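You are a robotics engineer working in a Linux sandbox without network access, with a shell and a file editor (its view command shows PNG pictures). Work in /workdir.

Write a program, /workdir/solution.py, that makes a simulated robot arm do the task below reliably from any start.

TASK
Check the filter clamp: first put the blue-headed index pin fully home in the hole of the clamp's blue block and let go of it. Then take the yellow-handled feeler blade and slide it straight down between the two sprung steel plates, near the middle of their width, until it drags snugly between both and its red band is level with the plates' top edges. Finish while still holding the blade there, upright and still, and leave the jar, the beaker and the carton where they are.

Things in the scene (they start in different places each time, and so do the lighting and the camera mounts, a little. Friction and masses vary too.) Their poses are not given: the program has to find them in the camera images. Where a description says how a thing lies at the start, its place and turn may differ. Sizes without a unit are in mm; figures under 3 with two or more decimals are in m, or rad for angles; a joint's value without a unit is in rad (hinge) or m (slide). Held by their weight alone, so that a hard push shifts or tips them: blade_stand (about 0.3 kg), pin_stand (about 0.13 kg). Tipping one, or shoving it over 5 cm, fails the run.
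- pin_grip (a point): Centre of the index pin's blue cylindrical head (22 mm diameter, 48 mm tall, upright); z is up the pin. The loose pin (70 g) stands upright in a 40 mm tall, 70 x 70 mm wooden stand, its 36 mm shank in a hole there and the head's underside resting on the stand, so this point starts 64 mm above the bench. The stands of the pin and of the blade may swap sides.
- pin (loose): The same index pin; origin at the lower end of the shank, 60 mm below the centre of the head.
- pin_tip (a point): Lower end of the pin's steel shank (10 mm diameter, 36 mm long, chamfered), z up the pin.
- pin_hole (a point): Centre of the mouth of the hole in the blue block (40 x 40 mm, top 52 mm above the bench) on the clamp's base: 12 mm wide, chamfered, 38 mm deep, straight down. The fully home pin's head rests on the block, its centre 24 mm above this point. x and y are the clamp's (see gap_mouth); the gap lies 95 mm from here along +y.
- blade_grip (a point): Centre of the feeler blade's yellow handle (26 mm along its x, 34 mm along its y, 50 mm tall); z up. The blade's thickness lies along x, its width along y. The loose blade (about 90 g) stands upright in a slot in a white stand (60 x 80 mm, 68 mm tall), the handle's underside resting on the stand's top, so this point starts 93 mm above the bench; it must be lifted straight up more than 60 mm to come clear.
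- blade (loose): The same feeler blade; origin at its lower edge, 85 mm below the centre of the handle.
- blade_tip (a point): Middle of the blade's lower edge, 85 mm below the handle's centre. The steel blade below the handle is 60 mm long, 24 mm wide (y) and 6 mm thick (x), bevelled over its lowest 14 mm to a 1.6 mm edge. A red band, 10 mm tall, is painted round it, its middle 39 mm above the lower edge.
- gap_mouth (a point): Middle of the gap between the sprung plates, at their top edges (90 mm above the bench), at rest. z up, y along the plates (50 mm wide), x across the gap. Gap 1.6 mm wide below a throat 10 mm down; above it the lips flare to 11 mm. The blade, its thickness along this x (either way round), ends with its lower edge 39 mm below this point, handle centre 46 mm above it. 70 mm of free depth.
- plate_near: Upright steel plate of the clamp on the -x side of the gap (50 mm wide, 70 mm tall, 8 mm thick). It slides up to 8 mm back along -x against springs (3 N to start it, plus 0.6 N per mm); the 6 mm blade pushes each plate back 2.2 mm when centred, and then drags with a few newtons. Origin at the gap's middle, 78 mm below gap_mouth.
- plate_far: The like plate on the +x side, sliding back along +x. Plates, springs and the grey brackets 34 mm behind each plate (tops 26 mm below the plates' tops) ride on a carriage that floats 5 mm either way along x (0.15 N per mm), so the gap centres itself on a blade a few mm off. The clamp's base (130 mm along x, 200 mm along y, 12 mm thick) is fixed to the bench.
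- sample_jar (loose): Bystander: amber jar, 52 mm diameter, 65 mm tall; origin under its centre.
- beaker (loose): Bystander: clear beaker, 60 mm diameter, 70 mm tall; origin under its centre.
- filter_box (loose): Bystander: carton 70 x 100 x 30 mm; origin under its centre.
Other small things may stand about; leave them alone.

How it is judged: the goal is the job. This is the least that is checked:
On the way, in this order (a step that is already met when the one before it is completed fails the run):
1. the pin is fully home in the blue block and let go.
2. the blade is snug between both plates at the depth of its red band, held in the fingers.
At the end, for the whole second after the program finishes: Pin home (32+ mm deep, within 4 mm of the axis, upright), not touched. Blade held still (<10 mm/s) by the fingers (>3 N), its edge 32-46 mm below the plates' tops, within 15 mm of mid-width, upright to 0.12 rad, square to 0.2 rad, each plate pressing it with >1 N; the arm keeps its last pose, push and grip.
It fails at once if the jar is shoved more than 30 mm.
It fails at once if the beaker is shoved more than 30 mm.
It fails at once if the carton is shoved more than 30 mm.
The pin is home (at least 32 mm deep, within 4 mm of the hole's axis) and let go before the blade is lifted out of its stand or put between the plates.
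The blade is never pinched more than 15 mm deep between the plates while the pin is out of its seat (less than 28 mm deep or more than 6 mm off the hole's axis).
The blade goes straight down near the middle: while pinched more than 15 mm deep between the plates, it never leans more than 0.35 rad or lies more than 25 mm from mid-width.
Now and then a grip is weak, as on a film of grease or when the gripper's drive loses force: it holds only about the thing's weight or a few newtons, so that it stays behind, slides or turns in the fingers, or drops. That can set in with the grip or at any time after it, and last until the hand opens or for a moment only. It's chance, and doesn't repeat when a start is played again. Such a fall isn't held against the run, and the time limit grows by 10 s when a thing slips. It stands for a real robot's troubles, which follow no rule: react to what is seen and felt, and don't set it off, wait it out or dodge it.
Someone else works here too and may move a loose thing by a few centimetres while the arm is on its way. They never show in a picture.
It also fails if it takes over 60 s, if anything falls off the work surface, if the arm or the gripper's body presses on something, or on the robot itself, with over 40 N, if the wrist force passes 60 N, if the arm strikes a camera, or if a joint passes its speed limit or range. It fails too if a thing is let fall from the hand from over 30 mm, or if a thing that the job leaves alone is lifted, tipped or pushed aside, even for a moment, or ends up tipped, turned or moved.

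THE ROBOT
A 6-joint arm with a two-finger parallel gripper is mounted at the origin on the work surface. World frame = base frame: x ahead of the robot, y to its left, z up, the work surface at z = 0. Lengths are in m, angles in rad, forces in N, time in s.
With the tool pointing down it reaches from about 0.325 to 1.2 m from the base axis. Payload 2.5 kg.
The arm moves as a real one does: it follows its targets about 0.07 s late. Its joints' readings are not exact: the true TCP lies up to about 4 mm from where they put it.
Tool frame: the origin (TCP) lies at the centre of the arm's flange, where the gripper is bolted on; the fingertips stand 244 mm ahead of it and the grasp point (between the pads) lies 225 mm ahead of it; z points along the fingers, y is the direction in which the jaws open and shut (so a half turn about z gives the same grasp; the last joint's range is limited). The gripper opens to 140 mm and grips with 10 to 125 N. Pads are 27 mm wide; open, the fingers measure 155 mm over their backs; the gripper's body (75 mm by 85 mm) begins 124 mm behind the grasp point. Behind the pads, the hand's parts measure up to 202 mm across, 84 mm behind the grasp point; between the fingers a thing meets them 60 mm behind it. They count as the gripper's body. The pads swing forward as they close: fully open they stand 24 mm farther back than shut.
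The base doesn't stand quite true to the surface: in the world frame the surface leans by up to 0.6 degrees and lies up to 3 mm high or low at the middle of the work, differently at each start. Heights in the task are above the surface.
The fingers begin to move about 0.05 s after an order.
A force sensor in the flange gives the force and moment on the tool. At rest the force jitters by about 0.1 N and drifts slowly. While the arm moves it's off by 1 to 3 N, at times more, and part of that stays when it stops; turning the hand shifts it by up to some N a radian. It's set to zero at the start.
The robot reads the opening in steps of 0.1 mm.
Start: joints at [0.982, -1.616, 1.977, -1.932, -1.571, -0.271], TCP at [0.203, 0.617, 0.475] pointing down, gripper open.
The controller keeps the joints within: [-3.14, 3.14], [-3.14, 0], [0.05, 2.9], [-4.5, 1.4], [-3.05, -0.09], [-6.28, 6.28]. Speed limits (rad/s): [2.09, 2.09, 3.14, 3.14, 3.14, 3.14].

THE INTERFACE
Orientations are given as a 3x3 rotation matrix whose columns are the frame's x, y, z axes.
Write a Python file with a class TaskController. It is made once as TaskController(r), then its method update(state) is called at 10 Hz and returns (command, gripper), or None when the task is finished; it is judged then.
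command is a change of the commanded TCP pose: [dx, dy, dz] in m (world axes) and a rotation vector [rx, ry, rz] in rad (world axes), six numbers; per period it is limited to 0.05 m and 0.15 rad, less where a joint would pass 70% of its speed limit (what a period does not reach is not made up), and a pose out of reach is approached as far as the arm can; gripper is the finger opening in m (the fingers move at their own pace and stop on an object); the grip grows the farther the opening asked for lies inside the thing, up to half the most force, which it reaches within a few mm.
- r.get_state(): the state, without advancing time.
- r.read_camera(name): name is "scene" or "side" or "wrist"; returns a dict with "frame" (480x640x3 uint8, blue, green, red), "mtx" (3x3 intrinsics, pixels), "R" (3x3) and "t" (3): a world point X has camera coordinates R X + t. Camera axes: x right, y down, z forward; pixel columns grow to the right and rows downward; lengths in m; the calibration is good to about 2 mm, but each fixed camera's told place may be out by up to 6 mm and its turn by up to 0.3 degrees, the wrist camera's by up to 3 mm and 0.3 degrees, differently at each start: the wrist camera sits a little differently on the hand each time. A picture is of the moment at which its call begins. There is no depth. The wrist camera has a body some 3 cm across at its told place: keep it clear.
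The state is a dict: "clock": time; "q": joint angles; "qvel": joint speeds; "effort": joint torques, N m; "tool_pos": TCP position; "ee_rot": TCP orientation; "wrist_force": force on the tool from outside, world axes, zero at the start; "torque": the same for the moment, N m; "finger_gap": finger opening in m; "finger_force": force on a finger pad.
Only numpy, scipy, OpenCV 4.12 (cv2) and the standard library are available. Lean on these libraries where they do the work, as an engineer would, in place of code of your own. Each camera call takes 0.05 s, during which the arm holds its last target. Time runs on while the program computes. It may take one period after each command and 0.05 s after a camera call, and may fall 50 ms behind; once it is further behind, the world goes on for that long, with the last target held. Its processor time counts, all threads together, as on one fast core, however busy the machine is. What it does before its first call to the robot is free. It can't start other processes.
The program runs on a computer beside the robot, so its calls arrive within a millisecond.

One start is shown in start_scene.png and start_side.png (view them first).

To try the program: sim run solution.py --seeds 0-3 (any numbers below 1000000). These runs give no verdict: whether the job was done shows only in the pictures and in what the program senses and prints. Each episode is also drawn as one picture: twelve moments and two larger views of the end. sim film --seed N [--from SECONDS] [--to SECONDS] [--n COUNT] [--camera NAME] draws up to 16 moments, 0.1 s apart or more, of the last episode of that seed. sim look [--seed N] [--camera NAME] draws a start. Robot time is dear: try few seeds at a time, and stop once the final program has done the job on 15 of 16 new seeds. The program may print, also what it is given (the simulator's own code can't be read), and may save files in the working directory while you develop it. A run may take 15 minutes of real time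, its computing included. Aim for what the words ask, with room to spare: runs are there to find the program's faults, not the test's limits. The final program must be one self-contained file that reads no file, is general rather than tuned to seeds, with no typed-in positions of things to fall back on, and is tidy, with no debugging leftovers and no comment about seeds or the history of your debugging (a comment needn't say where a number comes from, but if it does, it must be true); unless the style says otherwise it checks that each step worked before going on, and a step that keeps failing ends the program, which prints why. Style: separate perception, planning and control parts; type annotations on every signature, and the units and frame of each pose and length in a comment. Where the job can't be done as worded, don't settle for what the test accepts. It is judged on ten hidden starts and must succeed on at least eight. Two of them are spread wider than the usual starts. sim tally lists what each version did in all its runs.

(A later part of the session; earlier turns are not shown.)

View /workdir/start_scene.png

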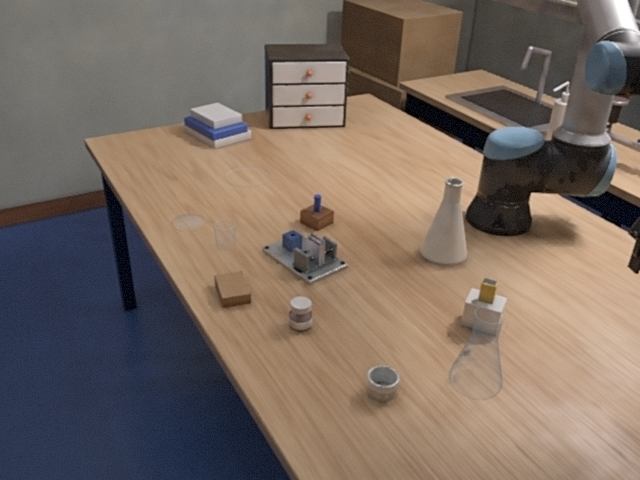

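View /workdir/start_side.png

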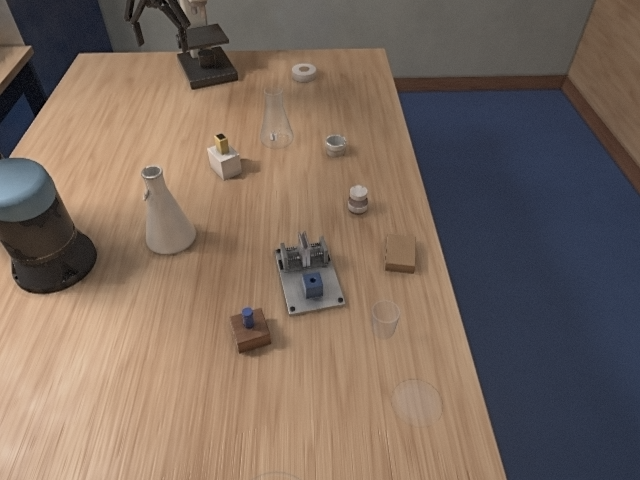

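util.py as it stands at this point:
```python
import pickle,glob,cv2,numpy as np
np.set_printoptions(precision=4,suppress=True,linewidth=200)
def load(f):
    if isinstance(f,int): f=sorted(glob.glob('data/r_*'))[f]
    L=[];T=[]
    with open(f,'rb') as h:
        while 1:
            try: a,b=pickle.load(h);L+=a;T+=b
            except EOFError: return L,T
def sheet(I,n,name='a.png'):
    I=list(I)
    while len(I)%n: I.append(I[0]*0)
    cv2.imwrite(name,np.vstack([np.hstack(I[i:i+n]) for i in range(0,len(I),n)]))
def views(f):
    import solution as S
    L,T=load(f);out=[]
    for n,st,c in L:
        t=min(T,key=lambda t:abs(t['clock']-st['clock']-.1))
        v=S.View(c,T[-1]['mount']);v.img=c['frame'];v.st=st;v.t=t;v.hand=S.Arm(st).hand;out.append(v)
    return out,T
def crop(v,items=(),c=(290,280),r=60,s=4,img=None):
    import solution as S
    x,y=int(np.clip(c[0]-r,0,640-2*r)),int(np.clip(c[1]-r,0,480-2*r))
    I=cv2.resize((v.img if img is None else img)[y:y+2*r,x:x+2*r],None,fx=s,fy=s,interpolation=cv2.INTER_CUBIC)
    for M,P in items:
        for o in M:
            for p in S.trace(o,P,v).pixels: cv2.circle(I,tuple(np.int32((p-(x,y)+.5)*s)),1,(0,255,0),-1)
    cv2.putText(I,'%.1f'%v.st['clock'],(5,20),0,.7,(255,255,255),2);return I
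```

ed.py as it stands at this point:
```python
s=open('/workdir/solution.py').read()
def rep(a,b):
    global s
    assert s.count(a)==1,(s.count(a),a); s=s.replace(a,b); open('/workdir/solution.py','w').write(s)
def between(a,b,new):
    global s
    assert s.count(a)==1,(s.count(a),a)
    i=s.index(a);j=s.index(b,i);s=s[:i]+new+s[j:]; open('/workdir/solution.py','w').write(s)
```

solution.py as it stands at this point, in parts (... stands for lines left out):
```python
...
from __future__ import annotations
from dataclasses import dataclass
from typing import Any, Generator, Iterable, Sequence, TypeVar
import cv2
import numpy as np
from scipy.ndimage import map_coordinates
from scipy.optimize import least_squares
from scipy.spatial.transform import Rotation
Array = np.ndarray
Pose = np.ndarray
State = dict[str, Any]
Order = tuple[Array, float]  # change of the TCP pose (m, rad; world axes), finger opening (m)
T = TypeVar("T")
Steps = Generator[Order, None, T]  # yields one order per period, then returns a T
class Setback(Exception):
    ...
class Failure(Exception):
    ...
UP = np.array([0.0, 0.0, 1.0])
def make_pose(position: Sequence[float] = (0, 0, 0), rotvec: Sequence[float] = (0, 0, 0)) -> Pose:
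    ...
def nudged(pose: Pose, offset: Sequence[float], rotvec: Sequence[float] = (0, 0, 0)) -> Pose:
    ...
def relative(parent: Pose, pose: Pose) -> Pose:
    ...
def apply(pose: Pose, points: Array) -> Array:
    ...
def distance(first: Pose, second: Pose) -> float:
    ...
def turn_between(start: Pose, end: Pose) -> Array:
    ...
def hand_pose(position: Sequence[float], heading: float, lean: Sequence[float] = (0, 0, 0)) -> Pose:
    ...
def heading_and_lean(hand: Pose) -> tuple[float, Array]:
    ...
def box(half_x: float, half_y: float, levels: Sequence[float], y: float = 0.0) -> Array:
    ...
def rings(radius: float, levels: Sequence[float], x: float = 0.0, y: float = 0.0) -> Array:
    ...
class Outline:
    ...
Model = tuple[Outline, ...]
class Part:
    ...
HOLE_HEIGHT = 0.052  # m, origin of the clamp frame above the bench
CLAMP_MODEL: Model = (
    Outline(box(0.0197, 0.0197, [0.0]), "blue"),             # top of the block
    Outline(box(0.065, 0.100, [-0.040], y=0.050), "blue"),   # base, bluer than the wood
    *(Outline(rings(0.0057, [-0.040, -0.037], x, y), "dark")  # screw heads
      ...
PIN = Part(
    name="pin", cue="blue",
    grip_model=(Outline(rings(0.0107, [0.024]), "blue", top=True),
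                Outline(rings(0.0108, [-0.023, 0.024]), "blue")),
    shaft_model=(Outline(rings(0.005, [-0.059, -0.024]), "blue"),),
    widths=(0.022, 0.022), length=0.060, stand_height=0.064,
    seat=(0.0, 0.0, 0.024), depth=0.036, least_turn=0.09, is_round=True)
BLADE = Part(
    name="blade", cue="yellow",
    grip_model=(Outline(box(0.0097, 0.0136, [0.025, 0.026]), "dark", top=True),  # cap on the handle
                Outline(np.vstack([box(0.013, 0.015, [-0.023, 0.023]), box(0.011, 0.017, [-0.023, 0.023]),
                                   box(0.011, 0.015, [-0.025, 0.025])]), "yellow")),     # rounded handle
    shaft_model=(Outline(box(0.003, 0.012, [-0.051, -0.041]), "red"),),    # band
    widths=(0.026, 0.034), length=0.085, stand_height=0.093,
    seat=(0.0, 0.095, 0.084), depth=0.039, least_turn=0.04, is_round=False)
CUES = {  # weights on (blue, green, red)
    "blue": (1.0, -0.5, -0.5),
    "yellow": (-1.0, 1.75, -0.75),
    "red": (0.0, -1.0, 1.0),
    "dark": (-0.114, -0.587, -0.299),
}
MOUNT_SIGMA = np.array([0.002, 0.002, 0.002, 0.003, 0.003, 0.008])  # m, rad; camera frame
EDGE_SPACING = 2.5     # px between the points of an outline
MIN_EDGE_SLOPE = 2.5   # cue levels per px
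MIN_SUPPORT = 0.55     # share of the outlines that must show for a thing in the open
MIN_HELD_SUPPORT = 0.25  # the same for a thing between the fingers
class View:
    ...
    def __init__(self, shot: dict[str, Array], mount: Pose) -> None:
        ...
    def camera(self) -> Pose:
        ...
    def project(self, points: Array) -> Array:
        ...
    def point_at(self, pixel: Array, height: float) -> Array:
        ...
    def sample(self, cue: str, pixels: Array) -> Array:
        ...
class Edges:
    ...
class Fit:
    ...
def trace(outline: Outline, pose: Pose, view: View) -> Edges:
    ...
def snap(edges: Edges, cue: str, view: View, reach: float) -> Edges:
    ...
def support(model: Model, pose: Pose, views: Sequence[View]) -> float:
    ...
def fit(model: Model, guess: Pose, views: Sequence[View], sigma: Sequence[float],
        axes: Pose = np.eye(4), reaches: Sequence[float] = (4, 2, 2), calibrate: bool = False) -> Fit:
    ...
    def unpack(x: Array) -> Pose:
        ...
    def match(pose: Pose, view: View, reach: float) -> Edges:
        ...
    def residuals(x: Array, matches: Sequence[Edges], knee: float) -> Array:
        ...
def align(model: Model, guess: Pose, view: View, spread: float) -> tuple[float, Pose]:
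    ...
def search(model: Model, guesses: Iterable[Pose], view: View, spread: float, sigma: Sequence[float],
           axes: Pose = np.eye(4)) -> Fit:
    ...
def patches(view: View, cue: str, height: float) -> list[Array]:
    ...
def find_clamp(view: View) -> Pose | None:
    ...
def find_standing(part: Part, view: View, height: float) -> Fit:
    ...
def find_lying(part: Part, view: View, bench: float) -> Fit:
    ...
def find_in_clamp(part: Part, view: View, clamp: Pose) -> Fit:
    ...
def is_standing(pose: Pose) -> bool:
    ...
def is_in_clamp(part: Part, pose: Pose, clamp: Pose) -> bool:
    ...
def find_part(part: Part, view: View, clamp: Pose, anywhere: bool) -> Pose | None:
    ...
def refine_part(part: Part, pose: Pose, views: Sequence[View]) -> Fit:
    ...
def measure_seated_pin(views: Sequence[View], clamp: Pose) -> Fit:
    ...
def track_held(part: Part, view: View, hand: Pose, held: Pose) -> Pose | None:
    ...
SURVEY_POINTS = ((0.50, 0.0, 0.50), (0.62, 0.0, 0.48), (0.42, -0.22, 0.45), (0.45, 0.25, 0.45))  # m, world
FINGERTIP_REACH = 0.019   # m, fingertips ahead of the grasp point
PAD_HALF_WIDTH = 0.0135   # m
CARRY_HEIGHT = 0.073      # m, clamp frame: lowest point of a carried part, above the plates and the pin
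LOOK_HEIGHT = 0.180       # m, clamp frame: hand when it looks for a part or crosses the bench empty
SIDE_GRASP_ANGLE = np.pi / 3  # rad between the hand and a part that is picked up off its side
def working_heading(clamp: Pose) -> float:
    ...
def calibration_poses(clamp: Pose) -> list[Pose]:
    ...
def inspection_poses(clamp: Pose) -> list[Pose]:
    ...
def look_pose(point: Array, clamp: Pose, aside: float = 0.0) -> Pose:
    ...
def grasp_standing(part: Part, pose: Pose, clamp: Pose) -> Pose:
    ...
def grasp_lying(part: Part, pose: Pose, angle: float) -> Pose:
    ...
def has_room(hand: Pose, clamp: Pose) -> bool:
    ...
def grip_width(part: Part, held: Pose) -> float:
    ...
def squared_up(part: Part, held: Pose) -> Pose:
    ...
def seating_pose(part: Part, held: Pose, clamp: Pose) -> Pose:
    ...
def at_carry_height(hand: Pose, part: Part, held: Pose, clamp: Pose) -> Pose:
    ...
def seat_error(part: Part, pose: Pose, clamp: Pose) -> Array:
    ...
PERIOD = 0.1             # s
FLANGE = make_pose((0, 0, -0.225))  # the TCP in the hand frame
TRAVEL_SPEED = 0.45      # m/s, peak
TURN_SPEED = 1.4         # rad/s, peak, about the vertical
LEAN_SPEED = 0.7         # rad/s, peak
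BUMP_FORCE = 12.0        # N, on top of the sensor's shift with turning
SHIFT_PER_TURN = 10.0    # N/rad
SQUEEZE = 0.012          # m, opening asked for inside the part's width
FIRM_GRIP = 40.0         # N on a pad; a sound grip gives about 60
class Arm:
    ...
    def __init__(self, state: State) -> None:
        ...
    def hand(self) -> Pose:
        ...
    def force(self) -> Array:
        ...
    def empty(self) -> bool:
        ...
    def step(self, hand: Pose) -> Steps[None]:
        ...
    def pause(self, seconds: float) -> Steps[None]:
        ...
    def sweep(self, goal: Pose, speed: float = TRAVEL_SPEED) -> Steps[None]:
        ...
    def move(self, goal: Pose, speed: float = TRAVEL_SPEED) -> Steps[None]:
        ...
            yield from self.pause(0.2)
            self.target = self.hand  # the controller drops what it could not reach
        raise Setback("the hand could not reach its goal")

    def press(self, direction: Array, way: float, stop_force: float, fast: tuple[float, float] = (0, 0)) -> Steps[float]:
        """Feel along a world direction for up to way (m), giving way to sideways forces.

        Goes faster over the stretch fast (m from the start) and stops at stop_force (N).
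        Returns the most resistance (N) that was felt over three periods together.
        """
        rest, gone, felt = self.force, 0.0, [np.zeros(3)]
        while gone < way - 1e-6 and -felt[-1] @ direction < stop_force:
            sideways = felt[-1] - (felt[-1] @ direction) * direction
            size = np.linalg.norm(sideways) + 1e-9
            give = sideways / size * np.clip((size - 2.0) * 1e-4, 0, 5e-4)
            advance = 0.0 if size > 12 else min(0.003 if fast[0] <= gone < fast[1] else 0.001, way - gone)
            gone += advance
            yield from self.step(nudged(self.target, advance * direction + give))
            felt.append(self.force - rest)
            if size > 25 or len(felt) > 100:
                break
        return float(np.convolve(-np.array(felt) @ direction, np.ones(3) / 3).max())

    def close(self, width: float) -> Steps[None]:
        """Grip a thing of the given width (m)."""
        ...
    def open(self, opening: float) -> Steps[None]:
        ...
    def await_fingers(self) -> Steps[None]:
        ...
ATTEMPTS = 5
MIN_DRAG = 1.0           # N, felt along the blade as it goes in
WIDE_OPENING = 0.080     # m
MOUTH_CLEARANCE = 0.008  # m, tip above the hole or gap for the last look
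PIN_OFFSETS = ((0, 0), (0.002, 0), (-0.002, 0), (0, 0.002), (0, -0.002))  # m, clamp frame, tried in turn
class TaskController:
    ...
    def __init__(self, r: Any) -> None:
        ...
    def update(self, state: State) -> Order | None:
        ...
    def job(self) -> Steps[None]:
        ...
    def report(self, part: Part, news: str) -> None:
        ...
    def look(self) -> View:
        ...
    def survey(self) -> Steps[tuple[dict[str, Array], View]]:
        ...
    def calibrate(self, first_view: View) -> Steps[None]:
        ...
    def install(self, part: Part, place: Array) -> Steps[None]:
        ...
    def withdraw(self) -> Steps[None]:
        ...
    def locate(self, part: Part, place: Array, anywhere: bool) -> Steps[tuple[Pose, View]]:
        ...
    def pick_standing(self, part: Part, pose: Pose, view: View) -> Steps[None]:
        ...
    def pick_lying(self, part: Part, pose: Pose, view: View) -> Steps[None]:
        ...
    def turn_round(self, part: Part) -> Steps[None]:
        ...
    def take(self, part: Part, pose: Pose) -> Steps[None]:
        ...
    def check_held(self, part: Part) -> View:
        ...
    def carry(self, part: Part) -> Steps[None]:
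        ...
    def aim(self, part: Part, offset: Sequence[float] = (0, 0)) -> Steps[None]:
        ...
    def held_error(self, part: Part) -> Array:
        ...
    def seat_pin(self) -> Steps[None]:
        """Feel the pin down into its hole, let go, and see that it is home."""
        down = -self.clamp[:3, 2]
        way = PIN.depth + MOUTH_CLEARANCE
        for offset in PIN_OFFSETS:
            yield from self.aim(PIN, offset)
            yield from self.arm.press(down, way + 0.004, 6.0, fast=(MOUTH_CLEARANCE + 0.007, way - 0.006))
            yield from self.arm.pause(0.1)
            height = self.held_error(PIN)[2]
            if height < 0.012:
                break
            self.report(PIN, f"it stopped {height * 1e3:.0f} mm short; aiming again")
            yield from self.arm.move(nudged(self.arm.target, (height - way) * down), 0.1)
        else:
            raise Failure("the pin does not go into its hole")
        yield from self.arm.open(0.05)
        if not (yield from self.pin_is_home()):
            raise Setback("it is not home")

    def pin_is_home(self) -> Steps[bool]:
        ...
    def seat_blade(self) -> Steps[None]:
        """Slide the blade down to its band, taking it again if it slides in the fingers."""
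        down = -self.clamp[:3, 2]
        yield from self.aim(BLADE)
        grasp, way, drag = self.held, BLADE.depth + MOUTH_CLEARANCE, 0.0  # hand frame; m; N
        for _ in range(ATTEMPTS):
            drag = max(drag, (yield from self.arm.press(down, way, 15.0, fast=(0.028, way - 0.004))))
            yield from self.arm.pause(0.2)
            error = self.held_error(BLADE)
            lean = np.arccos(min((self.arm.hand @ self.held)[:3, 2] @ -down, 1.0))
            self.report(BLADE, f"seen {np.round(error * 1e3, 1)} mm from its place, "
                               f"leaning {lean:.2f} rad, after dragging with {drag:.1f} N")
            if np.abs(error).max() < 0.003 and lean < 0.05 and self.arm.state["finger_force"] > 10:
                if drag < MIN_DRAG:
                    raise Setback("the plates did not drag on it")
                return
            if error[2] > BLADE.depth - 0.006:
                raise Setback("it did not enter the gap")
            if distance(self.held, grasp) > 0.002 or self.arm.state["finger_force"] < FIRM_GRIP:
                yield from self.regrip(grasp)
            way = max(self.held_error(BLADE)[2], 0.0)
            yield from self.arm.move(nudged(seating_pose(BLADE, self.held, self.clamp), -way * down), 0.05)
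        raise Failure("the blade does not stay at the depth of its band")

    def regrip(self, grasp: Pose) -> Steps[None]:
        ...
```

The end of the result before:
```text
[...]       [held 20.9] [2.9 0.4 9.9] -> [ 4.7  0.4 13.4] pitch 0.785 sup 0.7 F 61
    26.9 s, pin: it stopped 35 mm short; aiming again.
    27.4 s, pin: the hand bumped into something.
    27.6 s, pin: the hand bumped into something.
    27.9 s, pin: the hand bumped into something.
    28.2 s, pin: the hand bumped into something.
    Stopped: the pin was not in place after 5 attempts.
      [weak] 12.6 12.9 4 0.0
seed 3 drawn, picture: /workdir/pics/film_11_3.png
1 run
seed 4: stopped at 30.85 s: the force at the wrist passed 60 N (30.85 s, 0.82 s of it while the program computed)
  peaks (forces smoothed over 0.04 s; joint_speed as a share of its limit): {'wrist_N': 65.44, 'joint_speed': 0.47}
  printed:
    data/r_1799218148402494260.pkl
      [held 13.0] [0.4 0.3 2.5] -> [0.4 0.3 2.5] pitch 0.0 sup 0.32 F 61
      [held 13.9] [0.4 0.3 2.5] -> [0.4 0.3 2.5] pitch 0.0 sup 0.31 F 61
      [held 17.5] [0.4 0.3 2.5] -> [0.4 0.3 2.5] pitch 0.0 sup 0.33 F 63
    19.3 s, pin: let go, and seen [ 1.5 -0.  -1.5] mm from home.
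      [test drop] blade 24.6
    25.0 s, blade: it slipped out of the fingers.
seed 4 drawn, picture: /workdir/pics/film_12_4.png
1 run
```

```bash
cd /workdir; cat > t11.py <<'E'
from util import *
from solution import *
import sys
I=[]
V,T=views(-2);print([round(v.st['clock'],1) for v in V])
I+=[v.img for v in V if v.st['clock']>12.6][:6]
t0=[v for v in V][-2].st
print([(round(t['clock'],1),*(t['wrist_force']-t0['wrist_force']).round().astype(int).tolist()) for t in T if t['clock']>t0['clock']])
V,T=views(-1);print([round(v.st['clock'],1) for v in V])
I+=[v.img for v in V if v.st['clock']>24.6][:3]
for t in T[-12:]: print(round(t['clock'],1),Arm(t).hand[:3,3],t['wrist_force'].round(),t['finger_gap'])
sheet(I,3)
E
python3 t11.py
```

View /workdir/a.png

View /workdir/pics/film_11_3.png

View /workdir/pics/film_12_4.png

```text
[2.8, 4.5, 6.6, 8.1, 8.9, 9.8, 10.4, 10.9, 11.9, 13.9, 14.6, 20.0, 20.9, 24.4, 25.3, 26.9]
[(25.5, 0, 0, 0), (25.6, 0, 0, 0), (25.7, 0, 0, 0), (25.8, 0, 0, 0), (25.9, 0, 0, 0), (26.0, 0, 0, -1), (26.1, 0, 1, 0), (26.2, 0, 0, 0), (26.3, 0, 0, 0), (26.4, 0, 0, 0), (26.5, 0, 0, 0), (26.6, 0, 0, 0), (26.7, 0, -1, 2), (26.8, -1, 0, 13), (26.9, -2, 0, 17), (27.1, 0, -1, -1), (27.2, 0, 0, 0), (27.4, -1, 0, 18), (27.4, 0, 0, -3), (27.6, 0, 0, 1), (27.6, -1, -1, 20), (27.8, -1, 0, -2), (27.9, 1, -1, 2), (27.9, -1, 0, 20), (28.1, -1, 0, -2), (28.1, 1, 0, 1), (28.2, -1, -1, 20)]
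[2.8, 4.4, 6.5, 7.7, 8.5, 9.4, 10.0, 10.5, 11.5, 13.0, 13.9, 17.5, 18.7, 19.3, 20.6, 21.2, 22.2, 22.6, 23.2, 24.1, 25.8, 26.6]
28.7 [ 0.5942 -0.0331  0.1707] [ 5. -0.  2.] 0.047975000000000004
28.8 [ 0.5964 -0.0361  0.1707] [4. 0. 1.] 0.047975000000000004
28.9 [ 0.5986 -0.0389  0.1708] [4. 1. 2.] 0.047975000000000004
29.0 [ 0.6005 -0.0415  0.1708] [3. 1. 2.] 0.047975000000000004
29.1 [ 0.6022 -0.0438  0.1708] [3. 1. 1.] 0.047975000000000004
29.2 [ 0.6038 -0.0459  0.1708] [ 2. -0.  1.] 0.047975000000000004
29.3 [ 0.6051 -0.0476  0.1709] [ 2. -1.  2.] 0.047975000000000004
29.4 [ 0.6061 -0.049   0.1709] [2. 1. 2.] 0.047975000000000004
29.5 [ 0.607  -0.0502  0.1709] [1. 0. 1.] 0.047975000000000004
29.6 [ 0.6075 -0.0509  0.1709] [2. 1. 1.] 0.047975000000000004
29.7 [ 0.6078 -0.0513  0.1709] [2. 1. 1.] 0.047975000000000004
29.8 [ 0.6079 -0.0514  0.1709] [1. 1. 1.] 0.047975000000000004
```

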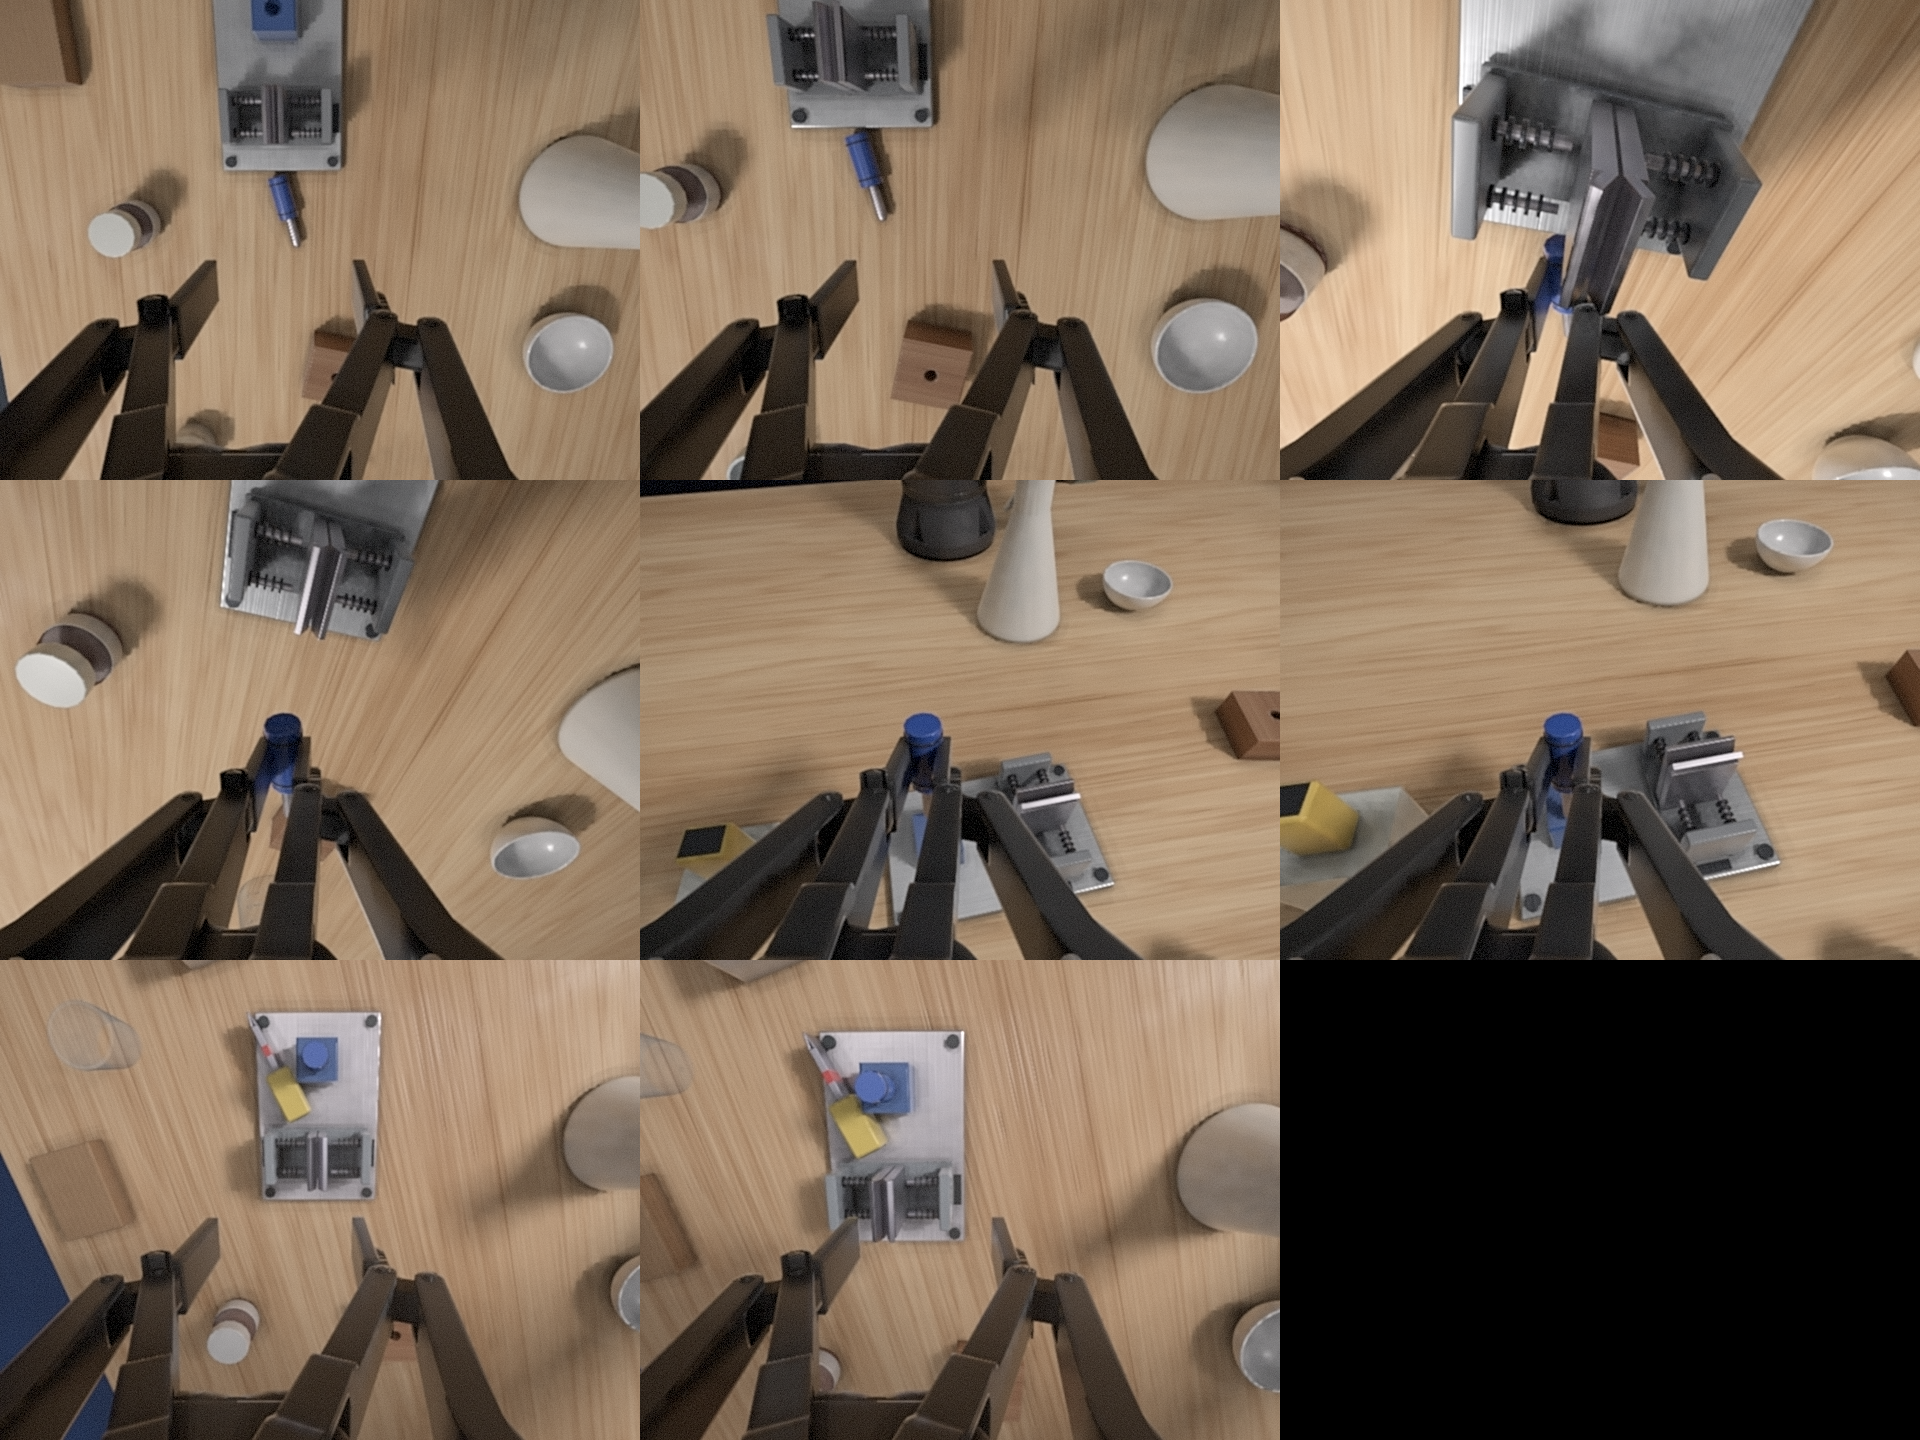

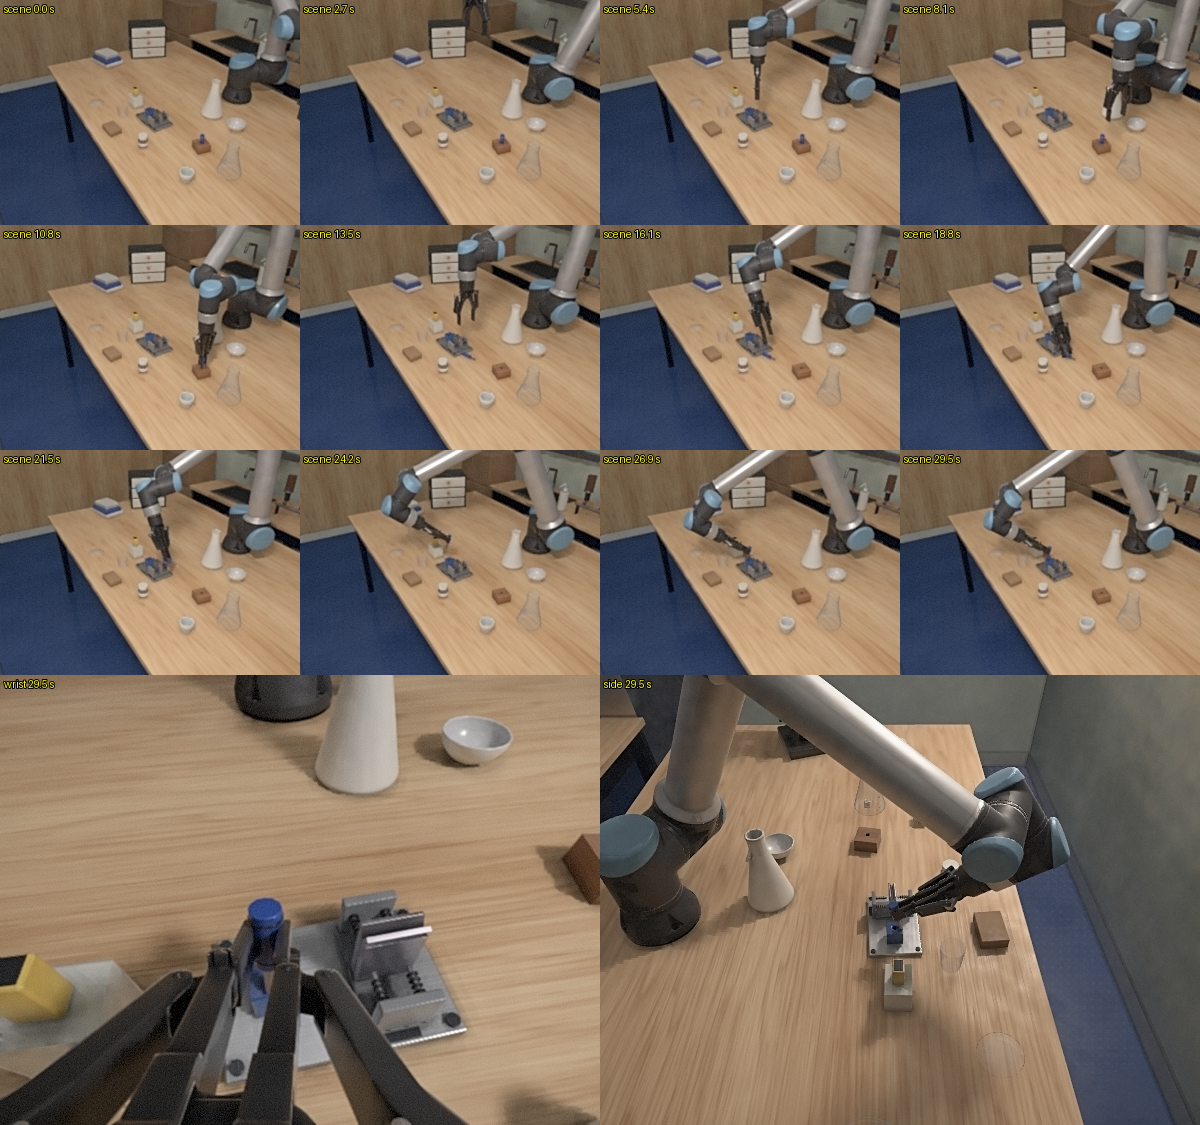

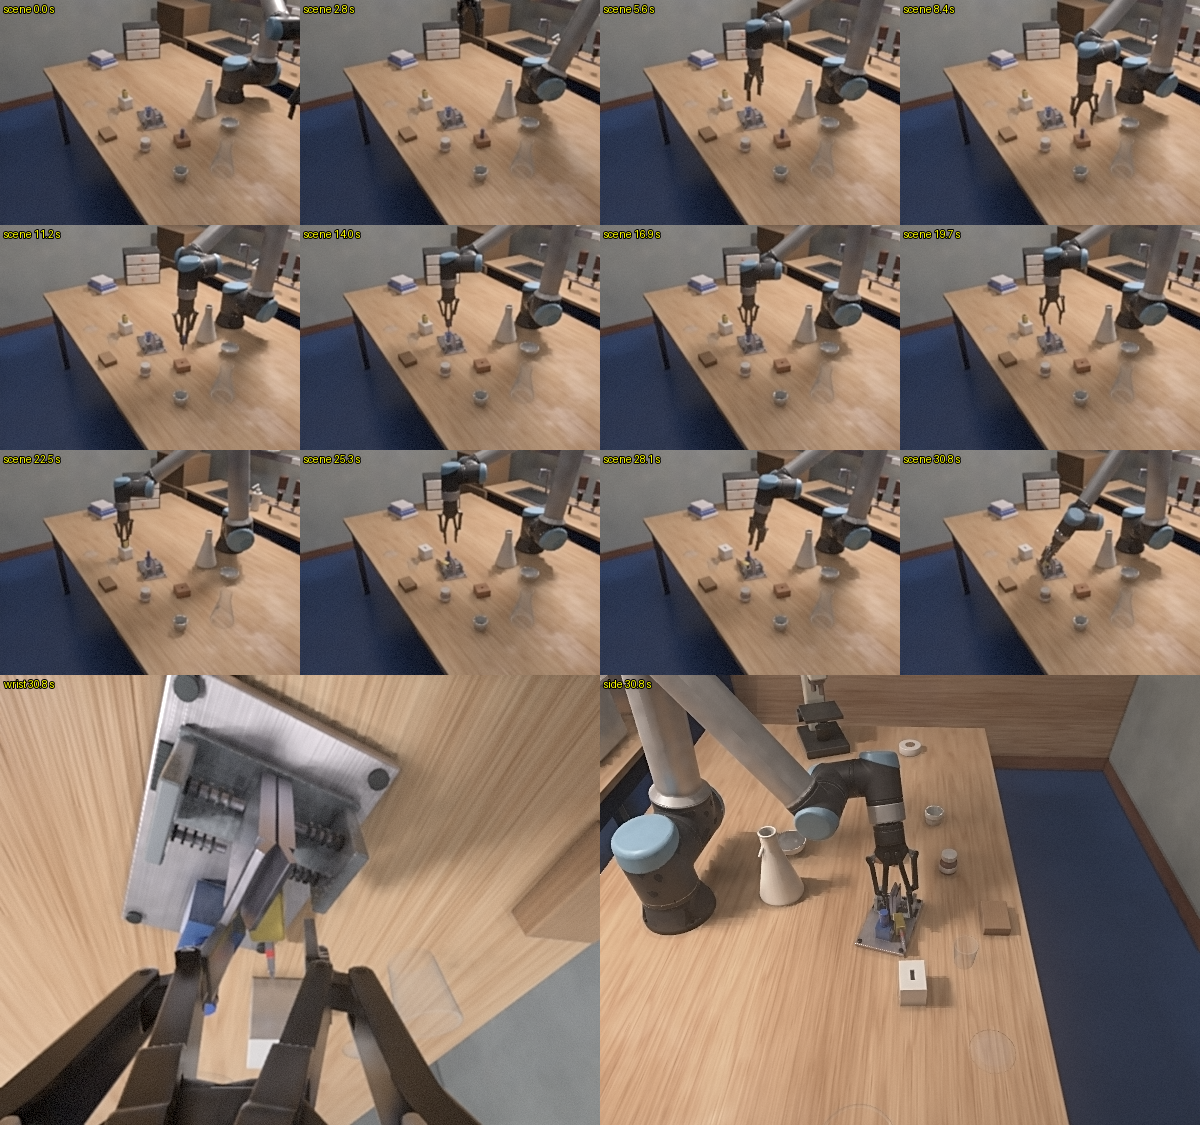

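```bash
cd /workdir; python3 - <<'E'
from ed import *
rep('''            if size > 25 or len(felt) > 100:
                break
''','''            if size > 25 or len(felt) > 100:
                break
        if -felt[-1] @ direction >= stop_force:
            yield from self.step(nudged(self.target, -0.001 * direction))
        yield from self.pause(0.2)
''')
rep("and stops at stop_force (N).","and eases off at stop_force (N).")
rep("            yield from self.arm.pause(0.1)\n","")
rep("            yield from self.arm.pause(0.2)\n            error =","            error =")
E
cat solution.py rec.py > dev.py; sim run dev.py --seeds 6-13 | grep -v "drawn\|peaks.*xx"
```

```text
seed 6: ran (31.71 s, 1.06 s of it while the program computed)
  peaks (forces smoothed over 0.04 s; joint_speed as a share of its limit): {'wrist_N': 20.23, 'joint_speed': 0.47}
  printed:
    data/r_1799218215849778655.pkl
      [held 12.6] [ 0.3 -0.   2.8] -> [ 0.3 -0.   2.8] pitch -0.0 sup 0.42 F 61
      [held 13.6] [ 0.3 -0.   2.8] -> [ 0.3 -0.   2.8] pitch -0.0 sup 0.38 F 61
    19.2 s, pin: let go, and seen [ 0.4  0.9 -1.2] mm from home.
    30.3 s, blade: seen [0.1 0.  0.1] mm from its place, leaning 0.00 rad, after dragging with 3.2 N.
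    Done: the pin is home and the blade is held between the plates.
seed 7: ran (32.08 s, 1.13 s of it while the program computed)
  peaks (forces smoothed over 0.04 s; joint_speed as a share of its limit): {'wrist_N': 8.95, 'joint_speed': 0.52}
  printed:
    data/r_1799218215728715564.pkl
      [held 10.5] [ 0.3 -0.3  3.2] -> [ 0.3 -0.3  3.2] pitch 0.0 sup 0.38 F 61
      [held 11.4] [ 0.3 -0.3  3.2] -> [ 0.3 -0.3  3.2] pitch 0.0 sup 0.33 F 61
      [held 12.5] [ 0.3 -0.3  3.2] -> [ 0.3 -0.3  3.2] pitch 0.0 sup 0.33 F 61
      [held 13.5] [ 0.3 -0.3  3.2] -> [ 0.3 -0.3  3.2] pitch 0.0 sup 0.34 F 61
      [held 17.1] [ 0.3 -0.3  3.2] -> [ 0.3 -0.3  3.2] pitch 0.0 sup 0.3 F 61
    19.0 s, pin: let go, and seen [ 0.2  1.  -1. ] mm from home.
      [held 25.7] [-0.4  0.   2.8] -> [-0.4  0.   3.9] pitch -0.0 sup 0.72 F 61
    30.7 s, blade: seen [0. 0. 0.] mm from its place, leaning 0.00 rad, after dragging with 3.5 N.
    Done: the pin is home and the blade is held between the plates.
seed 8: ran (33.47 s, 1.12 s of it while the program computed)
  peaks (forces smoothed over 0.04 s; joint_speed as a share of its limit): {'wrist_N': 7.68, 'joint_speed': 0.46}
  printed:
    data/r_1799218215749618605.pkl
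      [held 10.7] [0.6 0.4 2.6] -> [0.6 0.4 2.6] pitch -0.0 sup 0.41 F 61
      [held 11.6] [0.6 0.4 2.6] -> [0.6 0.4 2.6] pitch -0.0 sup 0.4 F 61
      [held 12.8] [0.6 0.4 2.6] -> [0.6 0.4 2.6] pitch -0.0 sup 0.38 F 61
      [held 13.8] [0.6 0.4 2.6] -> [0.6 0.4 2.6] pitch -0.0 sup 0.36 F 61
      [held 17.4] [0.6 0.4 2.6] -> [0.6 0.4 3.8] pitch -0.0 sup 0.52 F 61
    19.3 s, pin: let go, and seen [ 0.9  0.6 -1.8] mm from home.
    32.0 s, blade: seen [ 0.1 -0.   0. ] mm from its place, leaning 0.00 rad, after dragging with 2.4 N.
    Done: the pin is home and the blade is held between the plates.
seed 9: ran (37.71 s, 1.11 s of it while the program computed)
  peaks (forces smoothed over 0.04 s; joint_speed as a share of its limit): {'wrist_N': 10.46, 'joint_speed': 0.51}
  printed:
    data/r_1799218215919534589.pkl
    24.7 s, pin: let go, and seen [ 0.5  0.7 -1.2] mm from home.
    36.3 s, blade: seen [ 0.1 -0.   0.1] mm from its place, leaning 0.00 rad, after dragging with 3.6 N.
    Done: the pin is home and the blade is held between the plates.
seed 10: ran (35.38 s, 1.27 s of it while the program computed)
  peaks (forces smoothed over 0.04 s; joint_speed as a share of its limit): {'wrist_N': 13.77, 'joint_speed': 0.46}
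  printed:
    data/r_1799218260172846311.pkl
      [held 12.7] [ 0.4 -0.1  3.3] -> [ 0.4 -0.1  3.3] pitch 0.0 sup 0.42 F 61
      [held 13.7] [ 0.4 -0.1  3.3] -> [ 0.4 -0.1  3.3] pitch 0.0 sup 0.39 F 61
    19.3 s, pin: let go, and seen [ 0.2  0.8 -0.7] mm from home.
      [held 23.8] [-0.  0.  3.] -> [-0.   0.  17.2] pitch -0.0 sup 0.81 F 2
    23.8 s, blade: the grip is weak; taking it again.
    33.9 s, blade: seen [ 0.  -0.   0.1] mm from its place, leaning 0.00 rad, after dragging with 3.5 N.
    Done: the pin is home and the blade is held between the plates.
      [weak] 23.4 24.3 9 2.1
seed 11: ran (31.21 s, 1.06 s of it while the program computed)
  peaks (forces smoothed over 0.04 s; joint_speed as a share of its limit): {'wrist_N': 31.57, 'joint_speed': 0.47}
  printed:
    data/r_1799218261042932728.pkl
      [held 17.1] [0.5 0.8 3. ] -> [-2.3  0.8  5.4] pitch 0.1 sup 0.65 F 61
    19.0 s, pin: let go, and seen [ 1.1  0.6 -1.2] mm from home.
    29.8 s, blade: seen [0.1 0.  0. ] mm from its place, leaning 0.00 rad, after dragging with 2.9 N.
    Done: the pin is home and the blade is held between the plates.
seed 12: ran (38.14 s, 1.29 s of it while the program computed)
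  peaks (forces smoothed over 0.04 s; joint_speed as a share of its limit): {'wrist_N': 12.15, 'joint_speed': 0.46}
  printed:
    data/r_1799218265065027621.pkl
      [held 10.9] [0.2 0.4 3.1] -> [ 0.2  0.4 18.3] pitch 0.0 sup 0.48 F 3
    10.9 s, pin: the grip is weak; taking it again.
      [held 13.1] [0.3 0.4 3.1] -> [ 0.3  0.4 18.4] pitch 0.0 sup 0.47 F 2
    13.1 s, pin: the grip is weak; taking it again.
      [held 15.3] [0.4 0.4 3.1] -> [0.4 0.4 3.1] pitch 0.0 sup 0.36 F 61
      [held 16.2] [0.4 0.4 3.1] -> [0.4 0.4 3.1] pitch 0.0 sup 0.34 F 61
      [held 17.8] [0.4 0.4 3.1] -> [0.4 0.4 3.1] pitch 0.0 sup 0.29 F 61
      [held 18.7] [0.4 0.4 3.1] -> [0.4 0.4 3.1] pitch 0.0 sup 0.3 F 61
      [held 22.4] [0.4 0.4 3.1] -> [0.4 0.4 3.1] pitch 0.0 sup 0.28 F 61
    24.3 s, pin: let go, and seen [ 0.6  0.1 -1.4] mm from home.
    36.7 s, blade: seen [ 0. -0.  0.] mm from its place, leaning 0.00 rad, after dragging with 3.2 N.
    Done: the pin is home and the blade is held between the plates.
      [weak] 10.5 13.6 18 2.1
seed 13: ran (32.49 s, 1.14 s of it while the program computed)
  peaks (forces smoothed over 0.04 s; joint_speed as a share of its limit): {'wrist_N': 11.55, 'joint_speed': 0.46}
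  printed:
    data/r_1799218268722934142.pkl
    19.3 s, pin: let go, and seen [ 0.1  0.9 -0.6] mm from home.
    31.1 s, blade: seen [0.1 0.  0. ] mm from its place, leaning 0.00 rad, after dragging with 2.4 N.
    Done: the pin is home and the blade is held between the plates.
8 run
```

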